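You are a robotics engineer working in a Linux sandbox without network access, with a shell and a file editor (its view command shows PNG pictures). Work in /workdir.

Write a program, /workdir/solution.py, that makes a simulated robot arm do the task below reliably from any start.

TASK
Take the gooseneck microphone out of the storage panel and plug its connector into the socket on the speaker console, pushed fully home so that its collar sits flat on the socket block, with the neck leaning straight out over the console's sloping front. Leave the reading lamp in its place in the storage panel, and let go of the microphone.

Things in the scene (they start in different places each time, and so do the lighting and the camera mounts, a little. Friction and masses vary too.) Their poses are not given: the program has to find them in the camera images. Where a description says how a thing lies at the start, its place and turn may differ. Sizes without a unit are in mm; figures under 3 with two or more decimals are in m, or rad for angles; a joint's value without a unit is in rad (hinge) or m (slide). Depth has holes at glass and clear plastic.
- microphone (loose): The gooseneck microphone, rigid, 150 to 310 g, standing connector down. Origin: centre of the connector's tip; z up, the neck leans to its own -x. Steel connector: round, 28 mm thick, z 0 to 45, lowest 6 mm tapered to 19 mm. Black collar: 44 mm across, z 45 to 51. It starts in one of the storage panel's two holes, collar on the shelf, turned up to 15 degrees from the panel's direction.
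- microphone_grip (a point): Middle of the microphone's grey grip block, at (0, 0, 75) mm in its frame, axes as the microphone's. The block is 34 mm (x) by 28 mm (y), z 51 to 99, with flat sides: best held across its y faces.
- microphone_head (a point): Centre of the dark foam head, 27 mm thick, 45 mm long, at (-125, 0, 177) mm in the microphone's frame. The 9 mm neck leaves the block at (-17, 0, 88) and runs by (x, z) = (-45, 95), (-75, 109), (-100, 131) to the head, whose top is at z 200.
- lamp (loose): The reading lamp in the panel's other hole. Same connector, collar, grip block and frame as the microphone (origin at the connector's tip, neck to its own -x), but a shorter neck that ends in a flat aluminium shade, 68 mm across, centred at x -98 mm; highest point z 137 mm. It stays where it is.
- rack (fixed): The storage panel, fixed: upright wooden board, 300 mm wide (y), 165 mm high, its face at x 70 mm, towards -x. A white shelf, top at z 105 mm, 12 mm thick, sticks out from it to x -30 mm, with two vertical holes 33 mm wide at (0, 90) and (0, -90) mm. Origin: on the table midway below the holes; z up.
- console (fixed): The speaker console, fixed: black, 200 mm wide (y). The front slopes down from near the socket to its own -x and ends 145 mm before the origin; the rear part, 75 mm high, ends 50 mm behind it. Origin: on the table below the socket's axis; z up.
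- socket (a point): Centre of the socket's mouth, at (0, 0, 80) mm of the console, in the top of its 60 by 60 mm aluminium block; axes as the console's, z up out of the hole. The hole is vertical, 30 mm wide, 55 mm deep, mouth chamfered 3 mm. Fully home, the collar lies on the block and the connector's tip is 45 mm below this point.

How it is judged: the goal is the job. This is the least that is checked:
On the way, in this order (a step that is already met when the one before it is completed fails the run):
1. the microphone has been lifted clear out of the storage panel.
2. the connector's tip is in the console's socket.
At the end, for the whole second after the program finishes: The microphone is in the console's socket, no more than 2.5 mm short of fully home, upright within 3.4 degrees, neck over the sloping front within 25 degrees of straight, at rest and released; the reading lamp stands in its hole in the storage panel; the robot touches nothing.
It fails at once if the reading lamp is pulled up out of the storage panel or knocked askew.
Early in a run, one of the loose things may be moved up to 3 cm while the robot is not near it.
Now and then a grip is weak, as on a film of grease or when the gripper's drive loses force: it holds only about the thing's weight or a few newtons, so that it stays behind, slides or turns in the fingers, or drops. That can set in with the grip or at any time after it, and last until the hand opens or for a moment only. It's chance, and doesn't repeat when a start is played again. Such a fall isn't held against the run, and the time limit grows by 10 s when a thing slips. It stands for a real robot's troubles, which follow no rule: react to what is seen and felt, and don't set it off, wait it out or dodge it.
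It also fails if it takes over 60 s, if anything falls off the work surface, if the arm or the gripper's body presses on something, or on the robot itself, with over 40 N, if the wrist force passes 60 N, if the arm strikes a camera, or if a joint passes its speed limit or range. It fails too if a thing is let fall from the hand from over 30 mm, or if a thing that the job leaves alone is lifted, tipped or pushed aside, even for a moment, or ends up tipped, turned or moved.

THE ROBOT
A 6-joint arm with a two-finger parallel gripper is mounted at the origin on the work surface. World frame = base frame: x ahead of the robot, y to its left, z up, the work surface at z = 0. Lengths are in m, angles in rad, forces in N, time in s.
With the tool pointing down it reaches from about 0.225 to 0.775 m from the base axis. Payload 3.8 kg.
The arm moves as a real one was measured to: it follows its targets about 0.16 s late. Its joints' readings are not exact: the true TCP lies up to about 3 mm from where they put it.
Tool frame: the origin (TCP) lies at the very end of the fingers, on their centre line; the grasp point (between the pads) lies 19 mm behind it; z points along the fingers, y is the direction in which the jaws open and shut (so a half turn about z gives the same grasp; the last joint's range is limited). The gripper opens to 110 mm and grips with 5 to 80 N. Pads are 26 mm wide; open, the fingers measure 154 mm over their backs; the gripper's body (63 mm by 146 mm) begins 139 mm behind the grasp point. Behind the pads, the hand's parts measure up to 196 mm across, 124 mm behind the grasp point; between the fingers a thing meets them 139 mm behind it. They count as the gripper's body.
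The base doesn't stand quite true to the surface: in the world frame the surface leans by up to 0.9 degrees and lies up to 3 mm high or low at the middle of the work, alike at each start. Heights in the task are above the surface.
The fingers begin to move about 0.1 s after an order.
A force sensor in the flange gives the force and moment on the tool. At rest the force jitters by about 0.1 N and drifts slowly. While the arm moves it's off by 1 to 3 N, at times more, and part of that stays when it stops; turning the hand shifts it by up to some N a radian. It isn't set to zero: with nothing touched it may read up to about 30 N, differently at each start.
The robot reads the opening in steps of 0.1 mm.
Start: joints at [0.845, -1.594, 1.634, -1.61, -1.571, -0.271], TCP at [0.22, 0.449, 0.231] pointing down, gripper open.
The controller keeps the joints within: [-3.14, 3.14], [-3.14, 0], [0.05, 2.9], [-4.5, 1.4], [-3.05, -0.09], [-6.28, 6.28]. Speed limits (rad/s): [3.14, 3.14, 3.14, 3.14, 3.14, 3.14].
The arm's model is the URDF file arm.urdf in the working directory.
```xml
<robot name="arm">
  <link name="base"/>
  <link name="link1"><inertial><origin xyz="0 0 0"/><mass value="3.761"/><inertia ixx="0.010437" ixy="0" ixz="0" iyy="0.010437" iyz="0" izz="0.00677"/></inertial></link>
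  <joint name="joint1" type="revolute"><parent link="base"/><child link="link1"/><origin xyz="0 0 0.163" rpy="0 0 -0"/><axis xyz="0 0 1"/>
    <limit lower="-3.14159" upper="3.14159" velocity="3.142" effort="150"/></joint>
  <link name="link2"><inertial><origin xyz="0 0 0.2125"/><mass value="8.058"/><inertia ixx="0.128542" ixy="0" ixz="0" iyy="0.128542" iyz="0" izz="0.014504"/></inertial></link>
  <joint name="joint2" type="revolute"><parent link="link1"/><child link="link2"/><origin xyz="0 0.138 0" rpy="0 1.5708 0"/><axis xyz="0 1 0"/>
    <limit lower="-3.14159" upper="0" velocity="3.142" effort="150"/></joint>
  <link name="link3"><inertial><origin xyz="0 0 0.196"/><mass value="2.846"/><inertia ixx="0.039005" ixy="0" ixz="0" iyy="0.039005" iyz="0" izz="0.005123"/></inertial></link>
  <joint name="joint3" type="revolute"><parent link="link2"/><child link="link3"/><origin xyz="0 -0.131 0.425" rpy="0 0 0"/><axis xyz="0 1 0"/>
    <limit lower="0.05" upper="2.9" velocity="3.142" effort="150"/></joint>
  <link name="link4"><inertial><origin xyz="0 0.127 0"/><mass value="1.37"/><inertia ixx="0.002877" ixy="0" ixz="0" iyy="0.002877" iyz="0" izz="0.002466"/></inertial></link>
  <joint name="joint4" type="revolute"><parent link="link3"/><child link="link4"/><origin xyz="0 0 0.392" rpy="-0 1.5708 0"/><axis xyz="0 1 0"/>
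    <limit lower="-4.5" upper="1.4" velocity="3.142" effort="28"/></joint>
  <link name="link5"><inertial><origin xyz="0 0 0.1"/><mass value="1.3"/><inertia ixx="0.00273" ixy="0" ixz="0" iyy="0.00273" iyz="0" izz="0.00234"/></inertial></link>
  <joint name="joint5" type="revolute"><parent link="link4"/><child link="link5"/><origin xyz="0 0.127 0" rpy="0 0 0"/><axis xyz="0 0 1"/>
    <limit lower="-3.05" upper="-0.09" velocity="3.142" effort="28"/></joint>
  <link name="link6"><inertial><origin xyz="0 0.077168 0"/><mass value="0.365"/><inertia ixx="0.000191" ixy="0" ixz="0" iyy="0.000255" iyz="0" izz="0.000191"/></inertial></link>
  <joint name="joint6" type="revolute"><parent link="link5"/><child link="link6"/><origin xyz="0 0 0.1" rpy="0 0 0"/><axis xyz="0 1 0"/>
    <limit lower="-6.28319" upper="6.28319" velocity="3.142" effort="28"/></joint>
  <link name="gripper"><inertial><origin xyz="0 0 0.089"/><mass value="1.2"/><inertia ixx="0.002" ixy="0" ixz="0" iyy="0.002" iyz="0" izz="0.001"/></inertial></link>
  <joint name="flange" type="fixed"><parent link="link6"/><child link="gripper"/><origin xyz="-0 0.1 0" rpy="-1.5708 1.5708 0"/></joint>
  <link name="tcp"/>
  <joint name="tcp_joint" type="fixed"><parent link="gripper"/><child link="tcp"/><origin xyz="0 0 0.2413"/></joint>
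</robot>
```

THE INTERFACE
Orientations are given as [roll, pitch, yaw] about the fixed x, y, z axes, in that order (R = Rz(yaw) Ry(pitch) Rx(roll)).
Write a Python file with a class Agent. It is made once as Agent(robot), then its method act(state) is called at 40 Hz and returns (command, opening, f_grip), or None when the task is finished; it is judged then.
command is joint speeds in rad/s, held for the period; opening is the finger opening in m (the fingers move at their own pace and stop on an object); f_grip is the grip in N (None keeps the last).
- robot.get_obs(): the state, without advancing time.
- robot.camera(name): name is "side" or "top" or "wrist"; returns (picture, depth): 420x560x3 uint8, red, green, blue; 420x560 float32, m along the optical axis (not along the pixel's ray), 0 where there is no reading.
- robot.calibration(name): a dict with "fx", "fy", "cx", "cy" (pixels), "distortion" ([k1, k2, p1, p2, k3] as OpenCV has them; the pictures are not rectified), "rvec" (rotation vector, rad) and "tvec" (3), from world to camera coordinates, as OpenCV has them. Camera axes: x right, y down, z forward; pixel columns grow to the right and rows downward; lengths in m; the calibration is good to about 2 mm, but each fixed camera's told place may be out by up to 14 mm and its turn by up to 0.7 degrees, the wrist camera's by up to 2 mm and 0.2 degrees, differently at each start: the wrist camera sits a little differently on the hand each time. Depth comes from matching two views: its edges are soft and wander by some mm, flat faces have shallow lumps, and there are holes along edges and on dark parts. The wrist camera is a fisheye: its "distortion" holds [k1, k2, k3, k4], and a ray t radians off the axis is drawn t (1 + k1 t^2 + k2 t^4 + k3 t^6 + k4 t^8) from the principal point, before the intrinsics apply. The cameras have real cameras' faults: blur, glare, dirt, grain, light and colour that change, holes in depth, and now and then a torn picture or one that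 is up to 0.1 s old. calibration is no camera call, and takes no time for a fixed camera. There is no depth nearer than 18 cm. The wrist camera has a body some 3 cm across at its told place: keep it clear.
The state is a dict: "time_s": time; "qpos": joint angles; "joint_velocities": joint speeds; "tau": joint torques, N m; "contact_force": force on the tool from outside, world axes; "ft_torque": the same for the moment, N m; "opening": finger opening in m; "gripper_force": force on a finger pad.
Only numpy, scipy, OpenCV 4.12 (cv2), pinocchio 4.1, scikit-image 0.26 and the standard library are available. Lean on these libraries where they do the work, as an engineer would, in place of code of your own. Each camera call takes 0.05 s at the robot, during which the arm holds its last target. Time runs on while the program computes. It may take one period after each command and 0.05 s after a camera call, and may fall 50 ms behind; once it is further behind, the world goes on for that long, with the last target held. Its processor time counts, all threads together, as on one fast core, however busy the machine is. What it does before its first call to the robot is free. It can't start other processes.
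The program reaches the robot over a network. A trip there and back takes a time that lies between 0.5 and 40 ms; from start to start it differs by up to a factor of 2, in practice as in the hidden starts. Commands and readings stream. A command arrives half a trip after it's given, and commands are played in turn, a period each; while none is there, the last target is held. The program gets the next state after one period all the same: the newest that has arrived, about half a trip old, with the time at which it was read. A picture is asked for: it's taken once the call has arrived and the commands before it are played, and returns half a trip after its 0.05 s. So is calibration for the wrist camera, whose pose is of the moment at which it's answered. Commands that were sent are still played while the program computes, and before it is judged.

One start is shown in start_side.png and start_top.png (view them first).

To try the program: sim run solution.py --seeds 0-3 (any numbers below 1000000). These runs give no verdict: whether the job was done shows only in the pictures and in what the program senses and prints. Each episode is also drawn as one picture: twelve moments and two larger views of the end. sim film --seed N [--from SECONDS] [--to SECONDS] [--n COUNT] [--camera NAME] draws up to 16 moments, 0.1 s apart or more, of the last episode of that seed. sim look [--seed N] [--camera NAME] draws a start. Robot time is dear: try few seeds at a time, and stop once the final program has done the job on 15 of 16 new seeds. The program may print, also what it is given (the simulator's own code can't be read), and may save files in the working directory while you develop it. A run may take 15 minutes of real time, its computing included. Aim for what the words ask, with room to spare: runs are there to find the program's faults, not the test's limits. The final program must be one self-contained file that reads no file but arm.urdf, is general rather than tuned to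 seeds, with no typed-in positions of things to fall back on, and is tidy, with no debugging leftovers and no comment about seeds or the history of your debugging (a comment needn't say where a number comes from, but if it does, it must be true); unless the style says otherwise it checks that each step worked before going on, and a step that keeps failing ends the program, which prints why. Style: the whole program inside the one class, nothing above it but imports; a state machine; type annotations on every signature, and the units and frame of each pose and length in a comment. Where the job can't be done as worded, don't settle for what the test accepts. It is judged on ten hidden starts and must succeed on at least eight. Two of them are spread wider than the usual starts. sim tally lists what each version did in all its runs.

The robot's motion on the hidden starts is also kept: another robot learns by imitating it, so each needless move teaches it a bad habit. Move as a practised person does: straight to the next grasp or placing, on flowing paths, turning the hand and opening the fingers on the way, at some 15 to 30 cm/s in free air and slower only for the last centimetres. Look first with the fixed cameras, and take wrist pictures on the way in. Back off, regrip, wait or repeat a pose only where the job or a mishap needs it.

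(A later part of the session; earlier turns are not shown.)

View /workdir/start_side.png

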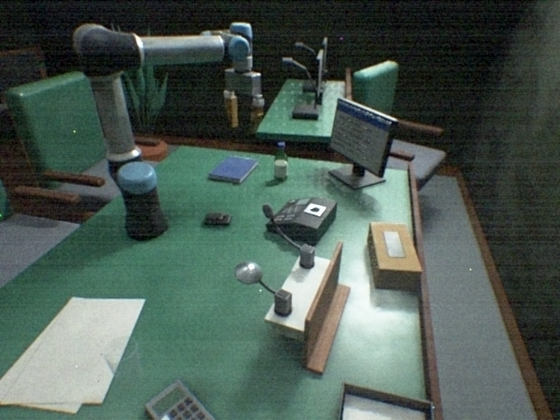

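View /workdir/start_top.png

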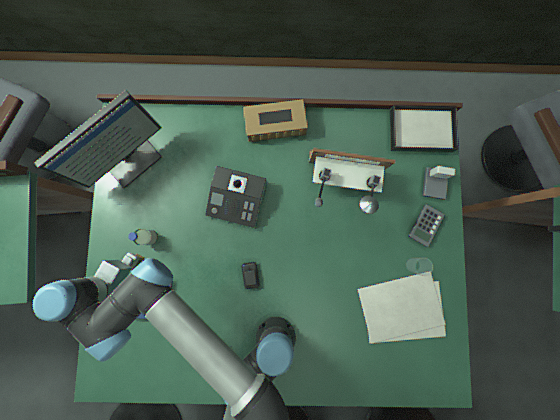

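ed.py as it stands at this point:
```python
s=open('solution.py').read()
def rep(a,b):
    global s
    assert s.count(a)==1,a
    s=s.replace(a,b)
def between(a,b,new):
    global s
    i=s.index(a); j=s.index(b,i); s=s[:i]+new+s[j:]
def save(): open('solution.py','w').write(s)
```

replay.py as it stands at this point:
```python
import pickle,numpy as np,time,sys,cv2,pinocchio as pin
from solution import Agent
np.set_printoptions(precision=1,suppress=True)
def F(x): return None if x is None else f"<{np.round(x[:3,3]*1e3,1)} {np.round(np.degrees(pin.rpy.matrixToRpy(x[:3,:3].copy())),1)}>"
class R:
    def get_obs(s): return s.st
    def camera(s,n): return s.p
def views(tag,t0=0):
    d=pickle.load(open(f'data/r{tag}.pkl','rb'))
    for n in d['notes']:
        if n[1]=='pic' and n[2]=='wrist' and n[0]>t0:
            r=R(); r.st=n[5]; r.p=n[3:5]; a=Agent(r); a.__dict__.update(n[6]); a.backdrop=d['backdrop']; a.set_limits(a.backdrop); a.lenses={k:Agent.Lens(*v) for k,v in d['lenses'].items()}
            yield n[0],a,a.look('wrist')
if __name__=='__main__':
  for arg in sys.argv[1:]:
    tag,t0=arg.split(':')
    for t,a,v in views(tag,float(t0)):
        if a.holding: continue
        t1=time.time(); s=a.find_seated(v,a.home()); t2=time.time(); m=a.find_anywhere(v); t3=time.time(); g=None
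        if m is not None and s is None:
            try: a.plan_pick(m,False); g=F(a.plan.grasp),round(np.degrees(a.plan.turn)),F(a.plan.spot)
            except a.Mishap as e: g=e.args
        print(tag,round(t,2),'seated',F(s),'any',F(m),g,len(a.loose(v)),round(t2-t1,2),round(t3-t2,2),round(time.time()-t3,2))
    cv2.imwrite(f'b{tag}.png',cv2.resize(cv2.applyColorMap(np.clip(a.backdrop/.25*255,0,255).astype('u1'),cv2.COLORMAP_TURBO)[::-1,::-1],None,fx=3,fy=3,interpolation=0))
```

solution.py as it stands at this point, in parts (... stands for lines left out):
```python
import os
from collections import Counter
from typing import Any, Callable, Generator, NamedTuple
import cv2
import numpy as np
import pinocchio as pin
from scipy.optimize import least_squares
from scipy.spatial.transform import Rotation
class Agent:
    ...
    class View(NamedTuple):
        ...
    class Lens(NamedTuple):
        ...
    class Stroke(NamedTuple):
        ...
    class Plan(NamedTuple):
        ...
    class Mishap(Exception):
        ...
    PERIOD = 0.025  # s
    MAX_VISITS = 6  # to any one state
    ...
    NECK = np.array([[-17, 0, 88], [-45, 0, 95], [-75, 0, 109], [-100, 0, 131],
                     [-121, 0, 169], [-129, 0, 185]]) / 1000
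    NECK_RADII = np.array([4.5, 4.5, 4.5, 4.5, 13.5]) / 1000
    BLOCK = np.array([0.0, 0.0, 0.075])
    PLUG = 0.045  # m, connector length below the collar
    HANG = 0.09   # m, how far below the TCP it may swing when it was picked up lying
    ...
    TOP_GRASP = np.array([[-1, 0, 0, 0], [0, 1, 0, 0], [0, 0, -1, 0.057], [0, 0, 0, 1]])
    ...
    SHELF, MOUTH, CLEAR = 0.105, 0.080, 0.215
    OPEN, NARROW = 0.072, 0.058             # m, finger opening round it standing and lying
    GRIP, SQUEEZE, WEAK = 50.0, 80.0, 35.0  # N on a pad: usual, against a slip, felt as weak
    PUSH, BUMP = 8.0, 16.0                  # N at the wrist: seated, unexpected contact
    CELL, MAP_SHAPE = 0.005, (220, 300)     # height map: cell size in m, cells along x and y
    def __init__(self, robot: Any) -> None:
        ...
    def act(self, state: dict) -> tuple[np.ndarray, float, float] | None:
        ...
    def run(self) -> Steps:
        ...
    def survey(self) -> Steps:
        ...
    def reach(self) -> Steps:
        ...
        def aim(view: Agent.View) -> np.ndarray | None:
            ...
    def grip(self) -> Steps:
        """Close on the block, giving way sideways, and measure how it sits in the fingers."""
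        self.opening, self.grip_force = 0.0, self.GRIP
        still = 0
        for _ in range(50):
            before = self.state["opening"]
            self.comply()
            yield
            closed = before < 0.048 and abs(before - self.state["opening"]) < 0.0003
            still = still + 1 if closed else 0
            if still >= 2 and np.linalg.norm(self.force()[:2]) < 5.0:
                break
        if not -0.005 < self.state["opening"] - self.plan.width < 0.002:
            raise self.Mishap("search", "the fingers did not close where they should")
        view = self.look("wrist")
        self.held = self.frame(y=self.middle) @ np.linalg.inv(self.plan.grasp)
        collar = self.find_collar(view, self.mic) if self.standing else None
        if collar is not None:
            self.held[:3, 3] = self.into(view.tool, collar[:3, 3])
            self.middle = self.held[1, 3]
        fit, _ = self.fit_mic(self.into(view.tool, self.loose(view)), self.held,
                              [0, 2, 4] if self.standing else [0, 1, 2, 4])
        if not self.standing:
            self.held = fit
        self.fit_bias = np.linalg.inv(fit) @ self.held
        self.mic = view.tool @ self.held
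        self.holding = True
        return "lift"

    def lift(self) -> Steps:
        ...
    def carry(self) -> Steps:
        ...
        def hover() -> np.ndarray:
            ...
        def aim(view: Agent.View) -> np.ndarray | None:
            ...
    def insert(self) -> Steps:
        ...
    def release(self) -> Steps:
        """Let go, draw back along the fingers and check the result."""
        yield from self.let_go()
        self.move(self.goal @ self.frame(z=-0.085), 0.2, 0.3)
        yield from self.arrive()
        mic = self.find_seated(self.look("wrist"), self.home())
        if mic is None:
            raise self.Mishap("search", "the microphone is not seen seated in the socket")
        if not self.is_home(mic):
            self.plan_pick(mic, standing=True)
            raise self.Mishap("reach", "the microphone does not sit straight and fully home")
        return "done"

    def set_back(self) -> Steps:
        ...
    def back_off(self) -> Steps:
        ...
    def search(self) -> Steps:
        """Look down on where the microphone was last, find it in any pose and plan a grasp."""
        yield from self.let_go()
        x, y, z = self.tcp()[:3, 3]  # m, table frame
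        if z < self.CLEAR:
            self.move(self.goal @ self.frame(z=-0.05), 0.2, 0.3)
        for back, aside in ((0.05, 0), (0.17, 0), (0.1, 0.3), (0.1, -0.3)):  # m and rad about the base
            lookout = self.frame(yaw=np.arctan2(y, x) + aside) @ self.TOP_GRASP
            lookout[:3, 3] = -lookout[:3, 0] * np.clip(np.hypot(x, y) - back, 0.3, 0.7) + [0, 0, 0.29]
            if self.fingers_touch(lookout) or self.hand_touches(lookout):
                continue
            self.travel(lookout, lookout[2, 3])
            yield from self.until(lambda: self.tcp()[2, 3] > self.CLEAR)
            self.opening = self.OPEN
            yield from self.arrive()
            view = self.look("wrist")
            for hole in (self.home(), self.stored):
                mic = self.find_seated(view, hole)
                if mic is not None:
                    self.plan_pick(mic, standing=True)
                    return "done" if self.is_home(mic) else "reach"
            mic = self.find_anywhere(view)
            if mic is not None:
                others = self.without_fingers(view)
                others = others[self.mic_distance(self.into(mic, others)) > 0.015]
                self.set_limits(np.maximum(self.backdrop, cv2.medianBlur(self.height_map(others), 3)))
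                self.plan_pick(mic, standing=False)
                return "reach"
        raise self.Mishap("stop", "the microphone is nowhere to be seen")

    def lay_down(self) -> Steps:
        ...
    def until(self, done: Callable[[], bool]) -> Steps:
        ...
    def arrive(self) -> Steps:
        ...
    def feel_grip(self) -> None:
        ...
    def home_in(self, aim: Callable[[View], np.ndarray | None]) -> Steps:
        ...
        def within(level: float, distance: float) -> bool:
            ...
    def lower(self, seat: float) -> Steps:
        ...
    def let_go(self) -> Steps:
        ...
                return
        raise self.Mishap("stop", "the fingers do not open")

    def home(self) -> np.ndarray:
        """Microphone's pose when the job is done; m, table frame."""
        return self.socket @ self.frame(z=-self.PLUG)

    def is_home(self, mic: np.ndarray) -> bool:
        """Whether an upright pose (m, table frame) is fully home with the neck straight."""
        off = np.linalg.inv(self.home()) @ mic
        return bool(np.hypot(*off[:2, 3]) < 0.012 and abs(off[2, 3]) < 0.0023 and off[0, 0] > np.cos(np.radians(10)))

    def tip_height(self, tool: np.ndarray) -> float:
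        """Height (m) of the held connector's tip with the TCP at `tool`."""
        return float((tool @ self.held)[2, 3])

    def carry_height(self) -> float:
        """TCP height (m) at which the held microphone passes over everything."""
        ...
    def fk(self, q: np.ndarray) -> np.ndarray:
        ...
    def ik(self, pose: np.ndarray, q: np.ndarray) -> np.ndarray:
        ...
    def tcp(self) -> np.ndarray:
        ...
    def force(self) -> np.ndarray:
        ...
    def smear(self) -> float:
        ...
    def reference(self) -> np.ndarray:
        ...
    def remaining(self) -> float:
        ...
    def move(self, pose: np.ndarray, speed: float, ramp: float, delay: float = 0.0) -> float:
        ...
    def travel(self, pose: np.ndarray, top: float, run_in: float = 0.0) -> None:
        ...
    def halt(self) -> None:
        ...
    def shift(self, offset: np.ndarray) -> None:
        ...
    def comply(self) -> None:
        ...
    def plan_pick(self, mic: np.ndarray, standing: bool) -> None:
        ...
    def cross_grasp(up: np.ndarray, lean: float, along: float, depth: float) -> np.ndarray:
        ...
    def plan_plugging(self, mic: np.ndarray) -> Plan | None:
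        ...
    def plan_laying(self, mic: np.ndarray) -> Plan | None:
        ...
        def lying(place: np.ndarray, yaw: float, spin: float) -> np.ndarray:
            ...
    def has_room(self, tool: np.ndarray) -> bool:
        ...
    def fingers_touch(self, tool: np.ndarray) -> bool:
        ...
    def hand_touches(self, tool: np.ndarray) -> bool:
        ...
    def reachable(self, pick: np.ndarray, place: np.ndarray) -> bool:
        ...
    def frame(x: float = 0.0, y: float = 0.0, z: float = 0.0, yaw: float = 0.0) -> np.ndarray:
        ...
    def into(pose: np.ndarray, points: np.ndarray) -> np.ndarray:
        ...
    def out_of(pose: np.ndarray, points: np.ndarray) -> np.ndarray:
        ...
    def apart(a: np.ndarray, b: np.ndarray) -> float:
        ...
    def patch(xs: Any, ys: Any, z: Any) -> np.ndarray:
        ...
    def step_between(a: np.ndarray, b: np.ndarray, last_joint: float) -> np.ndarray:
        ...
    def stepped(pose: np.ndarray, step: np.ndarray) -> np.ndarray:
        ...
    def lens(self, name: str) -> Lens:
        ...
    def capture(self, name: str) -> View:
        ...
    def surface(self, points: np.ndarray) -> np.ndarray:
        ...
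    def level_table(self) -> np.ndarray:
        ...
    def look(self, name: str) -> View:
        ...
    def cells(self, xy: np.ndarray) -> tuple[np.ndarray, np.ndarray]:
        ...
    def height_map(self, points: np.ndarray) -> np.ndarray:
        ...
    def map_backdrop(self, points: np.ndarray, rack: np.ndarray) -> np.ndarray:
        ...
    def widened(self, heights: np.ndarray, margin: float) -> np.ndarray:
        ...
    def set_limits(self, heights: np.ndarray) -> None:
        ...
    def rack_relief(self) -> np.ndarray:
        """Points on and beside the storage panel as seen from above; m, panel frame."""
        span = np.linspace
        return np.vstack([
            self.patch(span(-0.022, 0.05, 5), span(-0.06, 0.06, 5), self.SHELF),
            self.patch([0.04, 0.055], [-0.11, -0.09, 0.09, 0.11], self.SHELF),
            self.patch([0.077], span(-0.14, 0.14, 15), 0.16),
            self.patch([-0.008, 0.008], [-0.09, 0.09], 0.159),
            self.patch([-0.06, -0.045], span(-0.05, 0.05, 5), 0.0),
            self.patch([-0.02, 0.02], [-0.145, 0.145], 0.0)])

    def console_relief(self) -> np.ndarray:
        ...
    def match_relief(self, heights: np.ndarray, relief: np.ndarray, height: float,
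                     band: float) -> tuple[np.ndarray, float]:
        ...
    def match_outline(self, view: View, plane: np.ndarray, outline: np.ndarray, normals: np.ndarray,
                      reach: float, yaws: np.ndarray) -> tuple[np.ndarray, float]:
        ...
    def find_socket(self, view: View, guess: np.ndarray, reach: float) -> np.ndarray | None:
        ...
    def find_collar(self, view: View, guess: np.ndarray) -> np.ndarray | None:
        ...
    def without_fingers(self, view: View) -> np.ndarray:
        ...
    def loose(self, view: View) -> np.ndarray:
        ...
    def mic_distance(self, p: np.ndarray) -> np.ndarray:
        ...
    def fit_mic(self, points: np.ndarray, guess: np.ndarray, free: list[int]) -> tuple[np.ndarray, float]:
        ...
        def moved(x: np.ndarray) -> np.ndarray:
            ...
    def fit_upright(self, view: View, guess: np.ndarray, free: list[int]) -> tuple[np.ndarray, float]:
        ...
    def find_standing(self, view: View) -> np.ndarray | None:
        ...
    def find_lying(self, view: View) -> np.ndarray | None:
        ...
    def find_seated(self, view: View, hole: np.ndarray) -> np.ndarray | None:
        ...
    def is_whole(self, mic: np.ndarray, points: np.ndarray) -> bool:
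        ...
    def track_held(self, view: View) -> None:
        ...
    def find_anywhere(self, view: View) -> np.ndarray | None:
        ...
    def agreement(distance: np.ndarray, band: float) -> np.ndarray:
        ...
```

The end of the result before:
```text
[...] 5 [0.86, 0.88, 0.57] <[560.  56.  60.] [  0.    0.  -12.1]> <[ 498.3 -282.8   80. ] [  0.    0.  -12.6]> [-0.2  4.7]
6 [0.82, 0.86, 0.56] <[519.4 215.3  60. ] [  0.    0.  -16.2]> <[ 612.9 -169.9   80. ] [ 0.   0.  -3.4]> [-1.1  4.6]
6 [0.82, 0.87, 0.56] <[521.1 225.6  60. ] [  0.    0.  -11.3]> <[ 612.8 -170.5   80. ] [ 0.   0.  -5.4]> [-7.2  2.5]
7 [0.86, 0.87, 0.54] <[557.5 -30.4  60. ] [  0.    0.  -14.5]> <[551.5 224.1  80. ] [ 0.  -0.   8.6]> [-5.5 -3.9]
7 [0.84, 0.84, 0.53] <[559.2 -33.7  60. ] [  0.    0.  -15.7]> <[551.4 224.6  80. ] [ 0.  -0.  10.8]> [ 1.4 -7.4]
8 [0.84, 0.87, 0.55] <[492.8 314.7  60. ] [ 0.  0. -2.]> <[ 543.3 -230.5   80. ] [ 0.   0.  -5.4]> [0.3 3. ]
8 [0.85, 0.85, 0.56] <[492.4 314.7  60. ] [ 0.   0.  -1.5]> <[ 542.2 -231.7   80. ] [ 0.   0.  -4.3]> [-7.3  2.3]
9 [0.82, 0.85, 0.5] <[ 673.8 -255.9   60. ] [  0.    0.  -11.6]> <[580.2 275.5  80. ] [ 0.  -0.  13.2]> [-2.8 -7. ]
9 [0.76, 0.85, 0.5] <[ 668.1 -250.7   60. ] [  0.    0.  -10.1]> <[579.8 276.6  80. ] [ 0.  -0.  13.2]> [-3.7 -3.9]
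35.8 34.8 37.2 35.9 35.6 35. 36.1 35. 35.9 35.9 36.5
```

```bash
cd /workdir; cp v.py surv.py; python3 - <<'E'
from ed import *
rep("""            self.patch([-0.008, 0.008], [-0.09, 0.09], 0.159),
""","""            self.patch([-0.01, 0, 0.01], [-0.097, -0.09, -0.083, 0.083, 0.09, 0.097], 0.159),
""")
rep("self.patch([-0.02, 0.02], [-0.145, 0.145], 0.0)","self.patch([-0.015, 0.01, 0.035], [-0.165, -0.15, 0.15, 0.165], 0.0)")
between("    def is_home(self","    def tip_height",'''    def is_home(self, view: View, mic: np.ndarray) -> bool:
        """Whether an upright pose (m, table frame) found in `view` is fully home, neck straight.

        Its height is taken against the console's top beside the socket, 5 mm below the mouth.
        """
        p = self.into(self.socket, view.points)
        top = p[(abs(p[:, 0]) < 0.025) & (abs(abs(p[:, 1]) - 0.065) < 0.02) & (abs(p[:, 2] + 0.005) < 0.006), 2]
        off = np.linalg.inv(self.home()) @ mic
        short = off[2, 3] - (np.median(top) + 0.005 if len(top) > 20 else 0.0)
        return bool(np.hypot(*off[:2, 3]) < 0.012 and short < 0.002 and off[0, 0] > np.cos(np.radians(10)))

''')
rep("""        mic = self.find_seated(self.look("wrist"), self.home())
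""","""        view = self.look("wrist")
        mic = self.find_seated(view, self.home())
""")
rep("if not self.is_home(mic)","if not self.is_home(view, mic)")
rep("if self.is_home(mic)","if self.is_home(view, mic)")
save()
E
python3 surv.py | cut -c1-33,60-; cat > v.py <<'E'
from replay import *
import glob
for f in sorted(glob.glob('data/r*.txt')):
    if 'is_home True' not in open(f).read(): continue
    t,a,v=list(views(f[6:15],8))[-1]
    m=a.find_seated(v,a.home()); p=a.into(a.socket,v.points)
    top = p[(abs(p[:, 0]) < 0.025) & (abs(abs(p[:, 1]) - 0.065) < 0.02) & (abs(p[:, 2] + 0.005) < 0.006), 2]
    q=a.into(m,v.points); b=q[(abs(q[:,:2])<.01).all(1)&(abs(q[:,2]-.099)<.01),2]
    print(f,F(np.linalg.inv(a.home())@m),len(top),round(np.median(top)*1e3+5,1),'short',round((m[2,3]-.035-np.median(top)-.005)*1e3,1),'blocktop',round(np.median(b)*1e3-99,1),a.is_home(v,m))
E
python3 v.py
```

```text
383559655 [0.81, 0.86, 0.42] 0.18 mic [5.5 4.3] . -1.]> sock [2.2 3.6] reg [-3.3 -0.7]  -2.3]>
383559657 [0.81, 0.88, 0.57] 0.155] mic [ 5.3 12. ]  -1.4]> sock [-1.1 10.4] reg [-6.4 -1.5] . -1.]>
412138972 [0.85, 0.86, 0.55] 0.149] mic [-3.5 -0.3]  -3.6]> sock [-3.9 -4.3] reg [-0.4 -4. ]   0.1]>
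412220319 [0.85, 0.87, 0.55] 0.134] mic [9.9 0.8]   0.7]> sock [4.7 4.7] reg [-5.2  3.9] .  2.]>
576567023 [0.82, 0.89, 0.55] 0.124] mic [-6.2 14.1]  -2.7]> sock [-6.9 10.1] reg [-0.7 -4. ]   0.4]>
576567029 [0.78, 0.86, 0.56] 0.13 mic [ 8.6 -0.2]   1.1]> sock [8.1 6.9] reg [-0.5  7.1]  -0.7]>
576567075 [0.82, 0.82, 0.57] 0.152] mic [9.2 0.6]  -1.7]> sock [ 9.6 -2.2] reg [ 0.4 -2.8]  -1.3]>
576568945 [0.83, 0.87, 0.55] 0.132] mic [  3.8 -14. ]  -0.7]> sock [  2.6 -13.3] reg [-1.2  0.8]   0.4]>
589368648 [0.76, 0.89, 0.49] 0.14 mic [-5.9 -1. ]  -0.4]> sock [-8.3  2.1] reg [-2.3  3.1]  -0.9]>
589435204 [0.84, 0.89, 0.56] 0.123] mic [-10.1 -10.9]  -1.7]> sock [-7.7 -8.2] reg [2.4 2.7]  -0.2]>
589887909 [0.79, 0.85, 0.57] 0.144] mic [-2.6  8.2]  -3.4]> sock [-0.2  2.8] reg [ 2.5 -5.4]   1.1]>
590825470 [0.77, 0.84, 0.56] 0.151] mic [-3.4 -1.3]   0.9]> sock [-2.1  3.1] reg [1.3 4.4] . -1.]>
608499735 [0.83, 0.87, 0.56] 0.132] mic [ 5.2 19.8]  -4.5]>
608585647 [0.8, 0.88, 0.56] 0.13 ] mic [ 6.7 -0.9]   0.1]>
608585688 [0.79, 0.84, 0.53] 0.133] mic [ 9.8 -9.3]   2.9]>
608585693 [0.8, 0.87, 0.52] 0.14 ] mic [ 9.4 13. ]  -3.3]>
750498722 [0.81, 0.87, 0.55] 0.14 ] mic [3.8 7. ]  -4.3]> sock [5.6 1.4] reg [ 1.7 -5.6] . -2.]>
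750498743 [0.8, 0.84, 0.56] 0.13 ] mic [-13.5   2.8] . -0.]> sock [-4.8  4.1] reg [8.7 1.3]  -0.6]>
768380385 [0.83, 0.87, 0.56] 0.142] mic [ 5.1 19.8]  -4.6]>
768476559 [0.79, 0.84, 0.53] 0.143] mic [ 9.8 -9.6]   1.4]>
768498460 [0.8, 0.88, 0.56] 0.15 ] mic [ 6.9 -1.1] .  0.]>
768538114 [0.8, 0.87, 0.52] 0.14 ] mic [ 9.1 13. ]  -4.2]>
794403075 [0.83, 0.83, 0.52] 0.156] mic [-2.2  7.1]  -3.3]> sock [-4.4  4.2] reg [-2.2 -2.9]  -0.8]>
794432243 [0.85, 0.87, 0.57] 0.142] mic [-9.  5.]  -1.5]> sock [-6.9  4.7] reg [ 2.1 -0.3]   0.2]>
794445086 [0.78, 0.87, 0.55] 0.144] mic [1.7 2.1]   0.8]> sock [8.7 3.8] reg [7.  1.7]  -1.9]>
794456349 [0.82, 0.84, 0.55] 0.142] mic [3.1 1.9]   0.2]> sock [-1.7  7.2] reg [-4.7  5.3]  -2.1]>
798930379 [0.8, 0.86, 0.57] 0.13 mic [ 7.9 -0.1]   1.5]>
799036321 [0.83, 0.87, 0.56] 0.122] mic [ 5.1 19.8]  -4.6]> sock [-4.2  9.4] reg [ -9.3 -10.5] . -2.]>
799049762 [0.79, 0.84, 0.53] 0.123] mic [ 9.3 -9.3]   1.7]> sock [ 6.  -6.8] reg [-3.4  2.5]  -0.5]>
807916506 [0.79, 0.88, 0.56] 0.121] mic [ 9.8 -2. ]   0.4]> sock [ 9.4 -3.9] reg [-0.3 -1.9]  -0.1]>
809378147 [0.84, 0.85, 0.54] 0.121] mic [15.6  2.4]  -0.4]> sock [13.8  8. ] reg [-1.8  5.5]  -0.2]>
810651434 [0.82, 0.87, 0.55] 0.12 ] mic [-6.1 11.4]  -0.2]> sock [ 0.4 15.3] reg [6.5 3.9] . -2.]>
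821204028 [0.75, 0.85, 0.5] 0.11 ] mic [-5.1 -5.5]  -4.4]> sock [-15.5  -9.6] reg [-10.4  -4.1]  -0.4]>
0 [0.79, 0.86, 0.56] <[559.1 364. <[ 614.  -274.2   80. ] [ 0.  -0.   6.3]> [-1.5 -0.2]
0 [0.8, 0.86, 0.56] <[559.4 362.9<[ 613.3 -273.2   80. ] [ 0.  -0.   7.1]> [-1.7  1.3]
1 [0.82, 0.88, 0.54] <[ 598.7 -343]> <[452.6 260.   80. ] [ 0.  -0.   1.1]> [ 1.6 -6. ]
1 [0.81, 0.87, 0.55] <[ 598.7 -345]> <[453.2 259.2  80. ] [ 0.   0.  -0.3]> [-2.8  3.2]
2 [0.79, 0.88, 0.54] <[497.5 303.8]> <[ 572.2 -195.6   80. ] [ 0.   0.  -8.3]> [-2.8  1.9]
2 [0.78, 0.87, 0.55] <[496.5 302.6]> <[ 571. -195.   80.] [ 0.   0.  -8.3]> [-2.  5.]
3 [0.8, 0.85, 0.55] <[ 511.4 -184]> <[677.2 116.   80. ] [  0.    0.  -14.9]> [-8.8  2. ]
3 [0.81, 0.85, 0.55] <[ 509.7 -18 <[677.8 118.2  80. ] [  0.    0.  -15.4]> [-6.2  0.2]
4 [0.82, 0.84, 0.51] <[ 564.8 -362]> <[626.  274.4  80. ] [ 0.  -0.   9.4]> [-6.  -0.6]
4 [0.78, 0.86, 0.52] <[ 559.4 -368]> <[626.3 273.1  80. ] [ 0.  -0.   9.4]> [-3.2  1.1]
5 [0.85, 0.85, 0.57] <[561.4  57.4]> <[ 498.8 -282.    80. ] [  0.    0.  -13.4]> [-2.7  7. ]
5 [0.83, 0.88, 0.57] <[562.   55. <[ 498.3 -282.8   80. ] [  0.    0.  -12.6]> [-0.2  4.7]
6 [0.8, 0.86, 0.56] <[520.8 214.8]> <[ 612.9 -169.9   80. ] [ 0.   0.  -3.4]> [-1.1  4.6]
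6 [0.8, 0.87, 0.56] <[521.4 218.6]> <[ 612.8 -170.5   80. ] [ 0.   0.  -5.4]> [-7.2  2.5]
7 [0.83, 0.87, 0.54] <[558.9 -32.1]> <[551.5 224.1  80. ] [ 0.  -0.   8.6]> [-5.5 -3.9]
7 [0.84, 0.84, 0.53] <[558.3 -27. <[551.4 224.6  80. ] [ 0.  -0.  10.8]> [ 1.4 -7.4]
8 [0.81, 0.87, 0.55] <[494.3 314. 543.3 -230.5   80. ] [ 0.   0.  -5.4]> [0.3 3. ]
8 [0.83, 0.85, 0.56] <[492.4 314. <[ 542.2 -231.7   80. ] [ 0.   0.  -4.3]> [-7.3  2.3]
9 [0.78, 0.85, 0.5] <[ 674.4 -250]> <[580.2 275.5  80. ] [ 0.  -0.  13.2]> [-2.8 -7. ]
9 [0.75, 0.85, 0.5] <[ 669.5 -250]> <[579.8 276.6  80. ] [ 0.  -0.  13.2]> [-3.7 -3.9]
data/r383559655.txt <[ 0.  -0.1  0.8] [ 0.  -0.   1.3]> 1486 0.3 short 0.5 blocktop 0.9 True
data/r383559657.txt <[-0.2  0.1 -0.2] [ 0.  -0.   1.3]> 1434 -0.3 short 0.1 blocktop 0.9 True
data/r576567023.txt <[-1.5  1.3  2.2] [ 0. -0.  2.]> 1481 0.8 short 1.3 blocktop 0.8 True
data/r576567029.txt <[-0.4  0.5  0.9] [ 0.  0. -0.]> 1477 0.1 short 0.7 blocktop 0.7 True
data/r576567075.txt <[-0.7 -0.6  0.6] [ 0.  -0.   0.8]> 1428 -0.2 short 0.9 blocktop 0.5 True
data/r576568945.txt <[-0.5  0.4 -0. ] [ 0.   0.  -0.5]> 1473 -0.3 short 0.3 blocktop 0.9 True
data/r589368648.txt <[-0.2 -0.   1.1] [ 0.  -0.   1.4]> 1408 0.3 short 0.8 blocktop 0.9 True
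data/r589435204.txt <[-0.4  0.   0. ] [ 0.   0.  -0.5]> 1349 -0.4 short 0.4 blocktop 0.7 True
data/r589887909.txt <[0.1 0.7 0.9] [ 0.   0.  -0.2]> 1465 0.2 short 0.7 blocktop 1.0 True
data/r590825470.txt <[-0.1 -0.5  0.9] [ 0.  -0.   0.9]> 1265 0.3 short 0.7 blocktop 0.8 True
data/r799036321.txt <[ 0.   4.5 -0.6] [ 0.  -0.   0.8]> 906 -0.3 short -0.3 blocktop 1.1 True
data/r799049762.txt <[-0.4  0.1  1.5] [ 0.   0.  -0.8]> 1370 0.4 short 1.1 blocktop 0.8 True
```

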